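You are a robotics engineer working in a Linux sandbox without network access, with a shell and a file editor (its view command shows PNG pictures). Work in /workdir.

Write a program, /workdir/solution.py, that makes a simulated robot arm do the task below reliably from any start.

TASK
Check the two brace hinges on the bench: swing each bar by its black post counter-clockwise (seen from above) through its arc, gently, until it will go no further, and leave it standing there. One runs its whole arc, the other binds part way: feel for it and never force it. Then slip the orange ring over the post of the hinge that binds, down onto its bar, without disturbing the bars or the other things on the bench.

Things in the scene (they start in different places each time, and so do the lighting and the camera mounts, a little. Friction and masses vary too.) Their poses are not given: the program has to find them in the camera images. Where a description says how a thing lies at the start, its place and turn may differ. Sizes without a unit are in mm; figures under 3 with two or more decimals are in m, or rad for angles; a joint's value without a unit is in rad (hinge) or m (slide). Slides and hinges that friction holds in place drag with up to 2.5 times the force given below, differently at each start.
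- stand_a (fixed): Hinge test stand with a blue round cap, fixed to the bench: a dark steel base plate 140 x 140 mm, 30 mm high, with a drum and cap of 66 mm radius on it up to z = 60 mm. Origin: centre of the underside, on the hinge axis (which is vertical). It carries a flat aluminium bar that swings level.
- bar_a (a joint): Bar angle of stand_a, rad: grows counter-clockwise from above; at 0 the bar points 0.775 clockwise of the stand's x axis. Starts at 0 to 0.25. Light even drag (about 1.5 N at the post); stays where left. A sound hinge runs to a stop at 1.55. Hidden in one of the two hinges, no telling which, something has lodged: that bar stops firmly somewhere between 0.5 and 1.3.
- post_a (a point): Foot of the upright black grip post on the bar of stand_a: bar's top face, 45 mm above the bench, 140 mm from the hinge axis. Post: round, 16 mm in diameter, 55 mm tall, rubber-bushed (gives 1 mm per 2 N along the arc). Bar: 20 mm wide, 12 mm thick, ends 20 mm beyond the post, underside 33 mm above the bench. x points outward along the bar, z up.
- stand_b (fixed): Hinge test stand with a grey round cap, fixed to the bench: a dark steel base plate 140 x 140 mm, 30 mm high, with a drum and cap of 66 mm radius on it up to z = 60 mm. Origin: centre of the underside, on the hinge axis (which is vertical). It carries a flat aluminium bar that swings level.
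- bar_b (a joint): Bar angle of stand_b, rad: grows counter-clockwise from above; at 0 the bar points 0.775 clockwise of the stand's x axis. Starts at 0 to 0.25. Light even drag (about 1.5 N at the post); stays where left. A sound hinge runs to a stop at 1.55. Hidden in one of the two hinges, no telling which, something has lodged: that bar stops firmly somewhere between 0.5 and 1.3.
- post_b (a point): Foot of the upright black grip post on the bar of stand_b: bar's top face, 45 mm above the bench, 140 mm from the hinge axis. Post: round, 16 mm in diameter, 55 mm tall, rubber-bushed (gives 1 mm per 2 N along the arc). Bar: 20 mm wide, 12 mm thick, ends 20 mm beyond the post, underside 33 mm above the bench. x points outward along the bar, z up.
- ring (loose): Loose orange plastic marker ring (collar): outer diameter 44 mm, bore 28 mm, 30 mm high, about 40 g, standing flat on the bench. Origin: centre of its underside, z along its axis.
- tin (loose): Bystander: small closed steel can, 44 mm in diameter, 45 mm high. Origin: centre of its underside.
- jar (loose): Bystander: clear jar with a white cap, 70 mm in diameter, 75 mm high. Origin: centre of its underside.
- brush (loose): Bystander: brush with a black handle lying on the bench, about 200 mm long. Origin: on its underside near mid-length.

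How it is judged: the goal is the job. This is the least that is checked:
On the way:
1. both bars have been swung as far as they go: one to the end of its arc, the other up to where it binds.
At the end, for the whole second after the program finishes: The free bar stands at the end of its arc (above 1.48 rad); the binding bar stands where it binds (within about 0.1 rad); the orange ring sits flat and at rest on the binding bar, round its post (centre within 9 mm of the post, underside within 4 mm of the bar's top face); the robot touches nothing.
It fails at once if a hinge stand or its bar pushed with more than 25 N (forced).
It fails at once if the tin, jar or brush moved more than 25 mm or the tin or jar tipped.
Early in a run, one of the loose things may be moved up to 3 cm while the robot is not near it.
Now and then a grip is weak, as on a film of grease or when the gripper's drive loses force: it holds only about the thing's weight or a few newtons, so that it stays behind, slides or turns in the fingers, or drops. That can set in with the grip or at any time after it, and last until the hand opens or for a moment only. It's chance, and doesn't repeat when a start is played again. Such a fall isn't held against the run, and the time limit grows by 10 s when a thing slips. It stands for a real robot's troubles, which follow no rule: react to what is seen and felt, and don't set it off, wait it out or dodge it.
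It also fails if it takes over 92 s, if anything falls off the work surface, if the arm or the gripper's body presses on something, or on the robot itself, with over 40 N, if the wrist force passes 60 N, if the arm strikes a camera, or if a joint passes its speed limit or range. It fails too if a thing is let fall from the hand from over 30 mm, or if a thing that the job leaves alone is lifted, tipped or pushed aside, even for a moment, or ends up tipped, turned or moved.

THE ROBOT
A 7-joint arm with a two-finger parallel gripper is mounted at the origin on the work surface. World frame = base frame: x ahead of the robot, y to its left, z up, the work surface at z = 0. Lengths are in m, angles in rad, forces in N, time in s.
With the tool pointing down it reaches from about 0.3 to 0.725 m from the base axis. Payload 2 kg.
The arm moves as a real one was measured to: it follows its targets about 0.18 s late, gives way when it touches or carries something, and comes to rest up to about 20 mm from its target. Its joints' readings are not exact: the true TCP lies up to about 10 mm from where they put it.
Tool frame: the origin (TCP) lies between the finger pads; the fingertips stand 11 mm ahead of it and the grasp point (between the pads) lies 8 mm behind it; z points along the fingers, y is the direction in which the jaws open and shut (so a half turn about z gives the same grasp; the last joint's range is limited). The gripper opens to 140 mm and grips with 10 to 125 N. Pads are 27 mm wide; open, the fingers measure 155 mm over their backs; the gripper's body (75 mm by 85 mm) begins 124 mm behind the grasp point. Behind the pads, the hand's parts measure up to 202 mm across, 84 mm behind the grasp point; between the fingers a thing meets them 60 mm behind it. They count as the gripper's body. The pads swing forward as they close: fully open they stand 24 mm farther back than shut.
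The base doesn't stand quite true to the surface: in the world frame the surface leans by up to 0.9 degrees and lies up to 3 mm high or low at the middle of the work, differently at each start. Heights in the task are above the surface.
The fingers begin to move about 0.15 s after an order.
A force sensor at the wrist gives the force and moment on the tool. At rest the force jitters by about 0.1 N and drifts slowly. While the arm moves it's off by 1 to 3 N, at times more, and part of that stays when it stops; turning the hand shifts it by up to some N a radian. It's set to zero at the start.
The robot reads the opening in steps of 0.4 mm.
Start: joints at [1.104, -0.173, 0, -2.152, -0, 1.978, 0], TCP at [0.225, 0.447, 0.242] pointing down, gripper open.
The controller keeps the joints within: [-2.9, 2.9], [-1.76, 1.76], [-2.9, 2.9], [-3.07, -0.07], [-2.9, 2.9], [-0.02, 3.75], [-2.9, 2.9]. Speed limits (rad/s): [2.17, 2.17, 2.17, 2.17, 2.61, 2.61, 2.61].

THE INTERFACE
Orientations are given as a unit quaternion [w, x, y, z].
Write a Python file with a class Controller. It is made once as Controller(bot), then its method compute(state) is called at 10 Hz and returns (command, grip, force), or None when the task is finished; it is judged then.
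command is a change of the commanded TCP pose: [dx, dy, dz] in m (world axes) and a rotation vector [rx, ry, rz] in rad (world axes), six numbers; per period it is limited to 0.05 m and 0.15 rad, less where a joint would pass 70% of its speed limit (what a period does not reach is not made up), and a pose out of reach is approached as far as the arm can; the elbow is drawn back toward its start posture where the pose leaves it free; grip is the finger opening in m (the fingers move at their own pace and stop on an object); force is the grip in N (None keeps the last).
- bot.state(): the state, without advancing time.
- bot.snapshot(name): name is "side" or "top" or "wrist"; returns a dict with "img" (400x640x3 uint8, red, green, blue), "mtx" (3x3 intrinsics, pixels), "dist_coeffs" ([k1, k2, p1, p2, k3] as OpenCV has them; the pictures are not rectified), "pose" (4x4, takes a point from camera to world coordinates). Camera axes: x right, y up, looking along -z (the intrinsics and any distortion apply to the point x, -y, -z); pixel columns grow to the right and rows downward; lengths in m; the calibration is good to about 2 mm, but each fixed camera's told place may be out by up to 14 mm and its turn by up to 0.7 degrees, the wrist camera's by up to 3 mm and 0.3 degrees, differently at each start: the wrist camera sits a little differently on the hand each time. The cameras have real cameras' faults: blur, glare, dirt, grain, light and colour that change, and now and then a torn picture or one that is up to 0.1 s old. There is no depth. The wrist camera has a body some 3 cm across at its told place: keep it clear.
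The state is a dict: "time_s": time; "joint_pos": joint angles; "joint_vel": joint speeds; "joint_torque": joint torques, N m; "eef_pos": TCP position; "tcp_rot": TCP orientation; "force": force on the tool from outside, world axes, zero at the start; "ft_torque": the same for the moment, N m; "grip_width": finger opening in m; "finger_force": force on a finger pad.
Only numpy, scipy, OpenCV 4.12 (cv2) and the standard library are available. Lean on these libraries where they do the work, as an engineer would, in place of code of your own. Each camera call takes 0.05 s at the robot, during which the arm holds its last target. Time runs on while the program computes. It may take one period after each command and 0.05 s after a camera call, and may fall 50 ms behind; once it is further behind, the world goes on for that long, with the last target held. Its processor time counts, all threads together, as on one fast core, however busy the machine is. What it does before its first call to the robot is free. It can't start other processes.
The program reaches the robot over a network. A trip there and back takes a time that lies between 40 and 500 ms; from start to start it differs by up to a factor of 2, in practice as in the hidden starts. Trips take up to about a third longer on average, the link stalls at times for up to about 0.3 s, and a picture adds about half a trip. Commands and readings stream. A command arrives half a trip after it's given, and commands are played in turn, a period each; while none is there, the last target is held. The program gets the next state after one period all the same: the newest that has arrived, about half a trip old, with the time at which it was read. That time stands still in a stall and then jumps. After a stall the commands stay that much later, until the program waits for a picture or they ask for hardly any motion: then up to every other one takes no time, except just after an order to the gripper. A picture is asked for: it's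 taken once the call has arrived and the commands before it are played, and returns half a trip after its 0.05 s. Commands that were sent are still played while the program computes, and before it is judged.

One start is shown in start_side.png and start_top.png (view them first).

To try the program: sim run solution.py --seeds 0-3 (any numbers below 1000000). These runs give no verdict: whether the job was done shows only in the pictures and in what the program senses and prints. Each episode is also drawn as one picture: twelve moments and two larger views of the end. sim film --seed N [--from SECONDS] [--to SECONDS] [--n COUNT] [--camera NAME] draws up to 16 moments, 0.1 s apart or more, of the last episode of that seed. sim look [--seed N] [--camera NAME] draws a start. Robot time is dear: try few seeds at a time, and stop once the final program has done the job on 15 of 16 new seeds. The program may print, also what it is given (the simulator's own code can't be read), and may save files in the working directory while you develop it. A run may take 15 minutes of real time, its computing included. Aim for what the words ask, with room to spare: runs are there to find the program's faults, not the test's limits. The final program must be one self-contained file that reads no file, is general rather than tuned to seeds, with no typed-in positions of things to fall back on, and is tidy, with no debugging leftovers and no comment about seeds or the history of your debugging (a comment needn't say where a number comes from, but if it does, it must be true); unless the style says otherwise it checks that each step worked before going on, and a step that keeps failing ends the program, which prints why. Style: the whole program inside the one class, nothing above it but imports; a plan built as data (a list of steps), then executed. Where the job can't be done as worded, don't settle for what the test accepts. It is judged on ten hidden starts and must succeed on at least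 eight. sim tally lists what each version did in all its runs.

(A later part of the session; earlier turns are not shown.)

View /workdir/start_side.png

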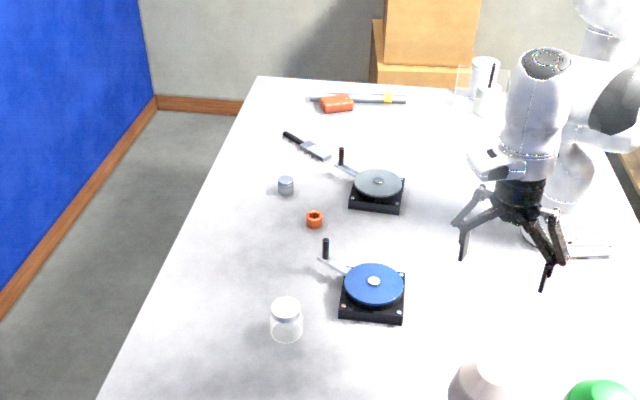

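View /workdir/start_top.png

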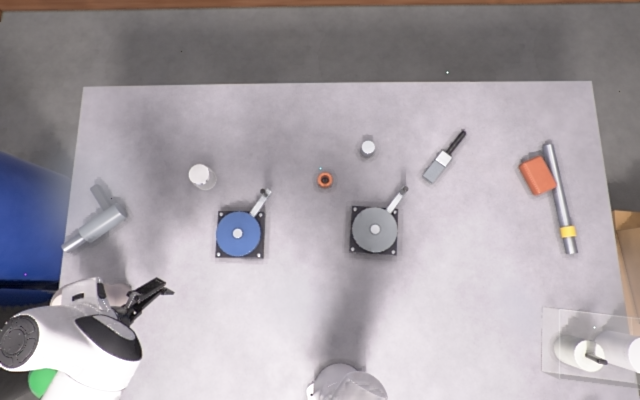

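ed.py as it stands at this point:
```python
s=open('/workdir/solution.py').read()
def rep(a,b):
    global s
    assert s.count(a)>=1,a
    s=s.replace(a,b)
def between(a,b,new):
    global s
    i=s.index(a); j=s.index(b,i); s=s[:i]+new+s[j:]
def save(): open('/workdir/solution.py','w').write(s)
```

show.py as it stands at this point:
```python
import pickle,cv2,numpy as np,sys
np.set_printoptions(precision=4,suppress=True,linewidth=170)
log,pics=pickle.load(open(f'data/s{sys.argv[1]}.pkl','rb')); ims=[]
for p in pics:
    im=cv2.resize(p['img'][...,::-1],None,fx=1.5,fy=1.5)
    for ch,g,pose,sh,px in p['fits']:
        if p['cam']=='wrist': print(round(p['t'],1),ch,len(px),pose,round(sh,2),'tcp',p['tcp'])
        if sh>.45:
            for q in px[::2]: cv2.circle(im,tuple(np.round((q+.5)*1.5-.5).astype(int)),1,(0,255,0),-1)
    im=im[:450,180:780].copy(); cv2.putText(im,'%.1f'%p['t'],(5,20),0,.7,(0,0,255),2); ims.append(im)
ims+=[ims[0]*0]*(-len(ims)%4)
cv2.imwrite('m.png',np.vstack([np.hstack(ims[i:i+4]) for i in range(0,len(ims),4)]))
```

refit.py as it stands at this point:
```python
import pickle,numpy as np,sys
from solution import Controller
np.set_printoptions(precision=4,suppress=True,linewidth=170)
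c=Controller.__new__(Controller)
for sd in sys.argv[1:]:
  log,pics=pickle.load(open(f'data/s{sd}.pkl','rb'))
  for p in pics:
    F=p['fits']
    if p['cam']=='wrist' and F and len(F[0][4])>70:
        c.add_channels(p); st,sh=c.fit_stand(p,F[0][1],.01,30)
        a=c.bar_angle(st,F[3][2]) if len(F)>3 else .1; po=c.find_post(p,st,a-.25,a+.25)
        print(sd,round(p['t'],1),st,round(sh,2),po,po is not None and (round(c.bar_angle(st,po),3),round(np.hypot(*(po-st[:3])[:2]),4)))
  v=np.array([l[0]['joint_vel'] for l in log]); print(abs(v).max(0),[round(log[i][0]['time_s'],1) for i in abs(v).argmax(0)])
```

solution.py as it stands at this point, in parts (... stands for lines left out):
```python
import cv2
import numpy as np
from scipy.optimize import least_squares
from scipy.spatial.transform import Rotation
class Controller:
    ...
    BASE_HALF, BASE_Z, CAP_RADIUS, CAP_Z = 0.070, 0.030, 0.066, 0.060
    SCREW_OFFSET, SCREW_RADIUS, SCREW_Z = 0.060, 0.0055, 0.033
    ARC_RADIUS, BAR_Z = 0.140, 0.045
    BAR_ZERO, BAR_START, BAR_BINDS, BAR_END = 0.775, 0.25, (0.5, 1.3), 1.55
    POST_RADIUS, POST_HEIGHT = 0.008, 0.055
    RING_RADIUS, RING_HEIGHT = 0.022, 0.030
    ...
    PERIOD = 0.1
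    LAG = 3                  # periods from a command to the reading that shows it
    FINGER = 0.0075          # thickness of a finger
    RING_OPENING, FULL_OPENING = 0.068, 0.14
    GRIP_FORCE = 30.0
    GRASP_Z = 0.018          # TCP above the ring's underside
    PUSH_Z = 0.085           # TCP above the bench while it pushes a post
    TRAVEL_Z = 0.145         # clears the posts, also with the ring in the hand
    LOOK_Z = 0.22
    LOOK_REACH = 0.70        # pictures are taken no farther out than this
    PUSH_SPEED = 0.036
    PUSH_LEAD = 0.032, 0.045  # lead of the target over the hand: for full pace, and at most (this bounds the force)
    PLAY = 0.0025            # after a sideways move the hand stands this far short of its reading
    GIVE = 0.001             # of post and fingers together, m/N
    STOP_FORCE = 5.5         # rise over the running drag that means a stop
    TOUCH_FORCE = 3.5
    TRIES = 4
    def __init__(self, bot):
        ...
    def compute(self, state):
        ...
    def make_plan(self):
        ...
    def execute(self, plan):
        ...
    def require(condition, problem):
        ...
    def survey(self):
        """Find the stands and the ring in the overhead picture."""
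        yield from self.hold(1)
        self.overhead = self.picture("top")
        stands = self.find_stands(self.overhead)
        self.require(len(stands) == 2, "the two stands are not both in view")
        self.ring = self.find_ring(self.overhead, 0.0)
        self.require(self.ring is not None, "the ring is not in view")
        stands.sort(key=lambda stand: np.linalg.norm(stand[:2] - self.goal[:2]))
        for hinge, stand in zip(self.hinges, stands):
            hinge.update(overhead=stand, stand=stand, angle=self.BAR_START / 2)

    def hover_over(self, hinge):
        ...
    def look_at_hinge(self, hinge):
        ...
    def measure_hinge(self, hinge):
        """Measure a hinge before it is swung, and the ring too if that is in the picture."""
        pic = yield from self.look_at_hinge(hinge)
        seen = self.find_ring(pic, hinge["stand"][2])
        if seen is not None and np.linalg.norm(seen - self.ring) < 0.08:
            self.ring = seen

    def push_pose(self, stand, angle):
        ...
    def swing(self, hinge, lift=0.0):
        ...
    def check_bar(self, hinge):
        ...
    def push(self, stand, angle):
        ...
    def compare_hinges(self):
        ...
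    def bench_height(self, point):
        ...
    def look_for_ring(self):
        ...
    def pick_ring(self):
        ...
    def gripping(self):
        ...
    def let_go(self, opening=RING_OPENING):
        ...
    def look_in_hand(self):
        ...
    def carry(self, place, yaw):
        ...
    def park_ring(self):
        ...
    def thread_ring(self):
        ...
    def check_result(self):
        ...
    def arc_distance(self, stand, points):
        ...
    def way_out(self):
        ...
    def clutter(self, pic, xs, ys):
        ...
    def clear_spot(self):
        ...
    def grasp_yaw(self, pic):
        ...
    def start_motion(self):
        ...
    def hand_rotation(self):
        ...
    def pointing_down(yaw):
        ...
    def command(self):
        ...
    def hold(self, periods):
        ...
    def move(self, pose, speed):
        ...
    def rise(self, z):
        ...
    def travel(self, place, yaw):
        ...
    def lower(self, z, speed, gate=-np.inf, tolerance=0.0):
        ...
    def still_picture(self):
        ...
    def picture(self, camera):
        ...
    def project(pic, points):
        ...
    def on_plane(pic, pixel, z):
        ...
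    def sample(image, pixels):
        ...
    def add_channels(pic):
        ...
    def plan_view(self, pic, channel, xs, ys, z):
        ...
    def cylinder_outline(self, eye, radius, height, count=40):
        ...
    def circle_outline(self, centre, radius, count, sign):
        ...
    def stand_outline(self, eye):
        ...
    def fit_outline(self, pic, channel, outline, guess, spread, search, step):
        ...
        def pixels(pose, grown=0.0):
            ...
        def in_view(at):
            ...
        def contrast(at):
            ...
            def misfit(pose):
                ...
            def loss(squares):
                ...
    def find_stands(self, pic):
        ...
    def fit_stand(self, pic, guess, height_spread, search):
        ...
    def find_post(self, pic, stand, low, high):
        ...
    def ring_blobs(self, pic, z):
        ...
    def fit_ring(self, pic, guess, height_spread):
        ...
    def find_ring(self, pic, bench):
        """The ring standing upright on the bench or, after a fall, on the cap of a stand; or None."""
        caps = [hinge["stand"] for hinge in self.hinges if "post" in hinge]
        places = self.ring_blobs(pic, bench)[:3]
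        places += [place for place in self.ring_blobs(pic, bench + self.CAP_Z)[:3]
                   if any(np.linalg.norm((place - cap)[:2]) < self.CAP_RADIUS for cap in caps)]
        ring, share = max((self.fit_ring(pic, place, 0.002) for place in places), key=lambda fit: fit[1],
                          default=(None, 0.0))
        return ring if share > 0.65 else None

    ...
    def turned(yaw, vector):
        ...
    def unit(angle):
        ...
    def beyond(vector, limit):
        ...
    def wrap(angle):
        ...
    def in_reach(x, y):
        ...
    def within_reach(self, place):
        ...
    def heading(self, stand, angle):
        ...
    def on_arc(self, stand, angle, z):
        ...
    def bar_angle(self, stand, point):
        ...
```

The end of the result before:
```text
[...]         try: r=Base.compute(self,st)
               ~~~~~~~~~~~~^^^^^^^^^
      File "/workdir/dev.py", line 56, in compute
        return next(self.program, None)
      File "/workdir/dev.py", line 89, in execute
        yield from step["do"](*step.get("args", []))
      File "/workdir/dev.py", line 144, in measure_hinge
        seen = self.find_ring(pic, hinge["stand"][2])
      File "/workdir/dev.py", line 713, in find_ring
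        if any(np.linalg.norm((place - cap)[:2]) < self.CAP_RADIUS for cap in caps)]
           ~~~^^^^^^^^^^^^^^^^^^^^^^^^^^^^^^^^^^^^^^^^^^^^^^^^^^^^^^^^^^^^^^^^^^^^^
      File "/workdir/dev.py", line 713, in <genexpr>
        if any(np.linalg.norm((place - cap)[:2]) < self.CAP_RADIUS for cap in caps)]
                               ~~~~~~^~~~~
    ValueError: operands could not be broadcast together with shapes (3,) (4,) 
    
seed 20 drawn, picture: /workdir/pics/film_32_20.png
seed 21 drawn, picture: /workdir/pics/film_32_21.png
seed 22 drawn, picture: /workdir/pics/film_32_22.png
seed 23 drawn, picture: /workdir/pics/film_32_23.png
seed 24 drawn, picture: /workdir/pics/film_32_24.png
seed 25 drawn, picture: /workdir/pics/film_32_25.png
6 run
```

```bash
cd /workdir; sed -i 's/np.linalg.norm((place - cap)\[:2\])/np.linalg.norm(place[:2] - cap[:2])/' solution.py; grep -o "def [a-z_]*" solution.py | sort | uniq -d; wc -l solution.py
python3 - <<'E'
import pickle,numpy as np,time
from solution import Controller
np.set_printoptions(precision=3,suppress=True)
for sd in (0,3,4,5,7,8,9,10,11,13):
    log,pics=pickle.load(open(f'data/s{sd}.pkl','rb'))
    c=Controller(None); c.overhead=c.add_channels(pics[0]); S=c.find_stands(pics[0])
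    for h,s in zip(c.hinges,S): h.update(stand=s,overhead=s,post=0,angle=.1)
    c.ring=c.find_ring(pics[0],0.); t=time.time()
    print(sd,c.ring,c.way_out(),c.clear_spot(),round(time.time()-t,2),[c.find_ring(c.add_channels(p),0.) for p in pics[1:6]])
E
```

```text
755 solution.py
0 [ 0.591 -0.074  0.   ] [0. 0. 0.] [ 0.507 -0.342  0.   ] 0.05 [None, array([ 0.605, -0.101,  0.   ]), array([ 0.594, -0.1  , -0.002]), array([ 0.597, -0.097,  0.001]), None]
3 [ 0.639  0.064 -0.   ] [ 0.  0. -0.] [0.547 0.292 0.   ] 0.04 [array([ 0.672,  0.059, -0.001]), array([ 0.674,  0.062, -0.001]), array([ 0.66 ,  0.052, -0.004]), array([ 0.663,  0.055, -0.003]), array([ 0.669,  0.062, -0.001])]
4 [ 0.636  0.116 -0.   ] [0. 0. 0.] [ 0.592 -0.048 -0.   ] 0.04 [array([ 0.68 ,  0.105, -0.002]), array([ 0.681,  0.105, -0.001]), array([ 0.662,  0.095, -0.005]), array([ 0.668,  0.099, -0.004]), array([ 0.675,  0.105, -0.001])]
5 [0.646 0.034 0.   ] [-0. -0.  0.] [ 0.514  0.046 -0.   ] 0.04 [array([ 0.635,  0.043, -0.001]), array([ 0.635,  0.044, -0.002]), array([ 0.627,  0.037, -0.004]), None, array([ 0.632,  0.044, -0.001])]
7 [ 0.555 -0.112  0.   ] [-0. -0.  0.] [ 0.431 -0.044 -0.   ] 0.04 [None, array([ 0.559, -0.125, -0.002]), array([ 0.545, -0.129, -0.003]), array([ 0.551, -0.124, -0.   ]), None]
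8 [ 0.656 -0.084  0.   ] [ 0. -0.  0.] [ 0.548  0.    -0.   ] 0.04 [None, None, array([ 0.676, -0.082, -0.002]), array([ 0.683, -0.077, -0.001]), array([ 0.681, -0.078, -0.001])]
9 [ 0.655 -0.021  0.   ] [0. 0. 0.] [ 0.507 -0.305 -0.   ] 0.04 [array([ 0.675, -0.024, -0.001]), None, array([ 0.668, -0.024, -0.002]), array([ 0.67 , -0.021, -0.   ]), None]
10 [0.58  0.014 0.   ] [-0. -0.  0.] [ 0.448 -0.006 -0.   ] 0.04 [array([ 0.6  , -0.018, -0.001]), array([ 0.605, -0.014, -0.002]), array([ 0.594, -0.022, -0.004]), array([ 0.597, -0.019, -0.003]), array([ 0.6  , -0.014,  0.001])]
11 [ 0.573 -0.056  0.   ] [ 0. -0.  0.] [ 0.385 -0.028  0.   ] 0.05 [None, array([ 0.597, -0.033, -0.003]), array([ 0.586, -0.044, -0.004]), array([ 0.589, -0.036, -0.002]), array([ 0.592, -0.034, -0.001])]
13 [ 0.648 -0.053  0.   ] [-0. -0.  0.] [0.396 0.023 0.   ] 0.04 [array([ 0.642, -0.095, -0.001]), array([ 0.641, -0.094, -0.002]), array([ 0.636, -0.095, -0.002]), array([ 0.638, -0.092,  0.   ]), None]
```

```bash
cd /workdir; python3 - <<'E'
from ed import *
rep('''        if seen is not None and np.linalg.norm(seen - self.ring) < 0.08:
            self.ring = seen
''','''        if seen is not None and np.linalg.norm(seen - self.ring) < 0.1:
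            self.ring = seen
        elif self.ring is self.overhead["ring"]:      # the overhead camera errs alike for ring and stand
            self.ring = self.ring + (hinge["stand"] - hinge["overhead"])[:3]
''')
rep('''self.ring = self.find_ring(self.overhead, 0.0)''','''self.ring = self.overhead["ring"] = self.find_ring(self.overhead, 0.0)''')
save()
E
bash drop.sh 20-25 "[20,23,26,34,42,48]" | grep -v -E "s  (survey|measure|check the (near|far)|tell|swing)|data/r"
```

```text
seed 20: ran (66.89 s, 1.0 s of it while the program computed)
  peaks (forces smoothed over 0.04 s; joint_speed as a share of its limit): {'wrist_N': 11.07, 'joint_speed': 0.46}
  printed:
             stop felt at 1.55 rad, bar seen at 1.62 rad
             stop felt at 1.19 rad, bar seen at 1.19 rad
     34.8 s  pick up the ring
     42.5 s  slip the ring over the post
    DROP 34 44.175 [ 0.6286316  -0.324864    0.17007523]
     45.8 s  check the result
     48.1 s  failed: the ring is not round the post
     48.1 s  pick up the ring
     55.4 s  slip the ring over the post
     63.8 s  check the result
             ring on the bar, -2.6 mm out and -0.7 mm along from the post
     65.5 s  done
seed 21: ran (61.24 s, 0.87 s of it while the program computed)
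  peaks (forces smoothed over 0.04 s; joint_speed as a share of its limit): {'wrist_N': 11.8, 'joint_speed': 0.48}
  printed:
             stop felt at 0.64 rad, bar seen at 0.67 rad
             stop felt at 1.55 rad, bar seen at 1.56 rad
     31.9 s  pick up the ring
     40.2 s  slip the ring over the post
    DROP 26 41.0583 [0.72870799 0.04891492 0.14286729]
     41.4 s  failed: the ring has dropped
     41.4 s  pick up the ring
     49.0 s  slip the ring over the post
     58.6 s  check the result
             ring on the bar, 1.3 mm out and 0.7 mm along from the post
     59.8 s  done
seed 22: ran (46.84 s, 0.83 s of it while the program computed)
  peaks (forces smoothed over 0.04 s; joint_speed as a share of its limit): {'wrist_N': 11.89, 'joint_speed': 0.48}
  printed:
             stop felt at 0.66 rad, bar seen at 0.67 rad
             stop felt at 1.55 rad, bar seen at 1.56 rad
     31.3 s  pick up the ring
     39.5 s  slip the ring over the post
    DROP 48 42.8167 [0.56873401 0.21857521 0.14402259]
     44.0 s  check the result
             ring on the bar, 0.8 mm out and -3.6 mm along from the post
     45.4 s  done
seed 23: ran (61.63 s, 0.85 s of it while the program computed)
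  peaks (forces smoothed over 0.04 s; joint_speed as a share of its limit): {'wrist_N': 10.94, 'joint_speed': 0.48}
  printed:
             stop felt at 1.55 rad, bar seen at 1.57 rad
             stop felt at 0.69 rad, bar seen at 0.68 rad
     32.0 s  pick up the ring
     40.4 s  slip the ring over the post
    DROP 34 42.1167 [ 0.57672597 -0.27713924  0.16284059]
     42.9 s  failed: the ring does not sit upright in the hand
     42.9 s  pick up the ring
     50.5 s  slip the ring over the post
     59.0 s  check the result
             ring on the bar, -3.0 mm out and -0.1 mm along from the post
     60.2 s  done
seed 24: ran (89.56 s, 0.98 s of it while the program computed)
  peaks (forces smoothed over 0.04 s; joint_speed as a share of its limit): {'wrist_N': 10.41, 'joint_speed': 0.49}
  printed:
             stop felt at 1.16 rad, bar seen at 1.15 rad
     20.6 s  take the ring out of the far arc
     28.4 s  put the ring aside
             stop felt at 1.54 rad, bar seen at 1.56 rad
     47.0 s  pick up the ring
     55.0 s  slip the ring over the post
    DROP 42 57.625 [0.65277518 0.26201557 0.16260554]
     58.5 s  check the result
     60.6 s  failed: the ring is not round the post
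     60.6 s  pick up the ring
     65.8 s  failed: the ring is nowhere to be seen standing upright
     65.8 s  pick up the ring
     73.5 s  failed: the ring is nowhere to be seen standing upright
     73.5 s  pick up the ring
     80.9 s  failed: the ring is nowhere to be seen standing upright
     80.9 s  pick up the ring
     88.2 s  failed: the ring is nowhere to be seen standing upright
    Giving up: could not pick up the ring: the ring is nowhere to be seen standing upright
seed 25: ran (67.76 s, 1.01 s of it while the program computed)
  peaks (forces smoothed over 0.04 s; joint_speed as a share of its limit): {'wrist_N': 11.35, 'joint_speed': 0.46}
  printed:
             stop felt at 1.55 rad, bar seen at 1.57 rad
             stop felt at 0.73 rad, bar seen at 0.68 rad
     32.1 s  pick up the ring
     39.9 s  slip the ring over the post
    DROP 34 41.5583 [ 0.5983734  -0.35449287  0.16326325]
     43.1 s  check the result
     45.2 s  failed: the ring is not round the post
     45.2 s  pick up the ring
     56.0 s  slip the ring over the post
     64.5 s  check the result
             ring on the bar, -1.7 mm out and -1.5 mm along from the post
     66.3 s  done
seed 20 drawn, picture: /workdir/pics/film_38_20.png
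seed 21 drawn, picture: /workdir/pics/film_38_21.png
seed 22 drawn, picture: /workdir/pics/film_38_22.png
seed 23 drawn, picture: /workdir/pics/film_38_23.png
seed 24 drawn, picture: /workdir/pics/film_38_24.png
seed 25 drawn, picture: /workdir/pics/film_38_25.png
6 run
```

```bash
cd /workdir; python3 show.py 20 | head -16; cp m.png m4.png; python3 -c "
import pickle,cv2,numpy as np
log,pics=pickle.load(open('data/s24.pkl','rb'))
print([round(p['t'],1) for p in pics])
a=[p['img'][...,::-1] for p in pics if 56<p['t']<69][:6]
a+=[a[0]*0]*(6-len(a))
cv2.imwrite('m.png',np.vstack([np.hstack(a[:3]),np.hstack(a[3:])]))"
```

View /workdir/m.png

View /workdir/m4.png

```text
4.9 dark 172 [ 0.4576  0.0871 -0.0045  0.2526] 0.73 tcp [0.572  0.0025 0.2163]
4.9 dark 172 [0.4553 0.0887 0.0019 0.1993] 0.47 tcp [0.572  0.0025 0.2163]
4.9 dark 172 [ 0.458   0.0872 -0.0041  0.2589] 0.76 tcp [0.572  0.0025 0.2163]
4.9 dark 24 [ 0.5837  0.0285  0.0409 -0.    ] 1.0 tcp [0.572  0.0025 0.2163]
4.9 orange 48 [ 0.6378 -0.1138 -0.0036 -0.    ] 1.0 tcp [0.572  0.0025 0.2163]
4.9 orange 48 [ 0.6377 -0.1138 -0.0036 -0.    ] 1.0 tcp [0.572  0.0025 0.2163]
4.9 orange 48 [ 0.6377 -0.1138 -0.0036 -0.    ] 1.0 tcp [0.572  0.0025 0.2163]
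18.6 dark 172 [ 0.46    0.0928 -0.0002  0.2437] 0.57 tcp [0.5582 0.2041 0.2125]
18.6 dark 172 [ 0.4596  0.0933 -0.0042  0.2037] 0.6 tcp [0.5582 0.2041 0.2125]
18.6 dark 172 [ 0.4598  0.0935 -0.0045  0.2839] 0.56 tcp [0.5582 0.2041 0.2125]
18.6 dark 24 [0.5306 0.2157 0.0408 0.    ] 1.0 tcp [0.5582 0.2041 0.2125]
23.2 dark 172 [ 0.4627 -0.3412  0.0005  0.0123] 0.74 tcp [ 0.5465 -0.4442  0.2147]
23.2 dark 172 [ 0.4631 -0.3415 -0.0016 -0.254 ] 0.44 tcp [ 0.5465 -0.4442  0.2147]
23.2 dark 172 [ 0.4629 -0.3415  0.0002  0.0165] 0.72 tcp [ 0.5465 -0.4442  0.2147]
23.2 dark 24 [ 0.5767 -0.4233  0.0455 -0.    ] 0.83 tcp [ 0.5465 -0.4442  0.2147]
23.2 orange 50 [ 0.6225 -0.1129 -0.0027  0.    ] 1.0 tcp [ 0.5465 -0.4442  0.2147]
[0.2, 4.8, 16.6, 20.6, 22.9, 47.0, 48.9, 57.1, 59.7, 60.1, 60.6, 62.0, 63.6, 65.8, 69.6, 71.1, 73.5, 77.2, 78.6, 80.9, 84.6, 86.0, 88.2]
```

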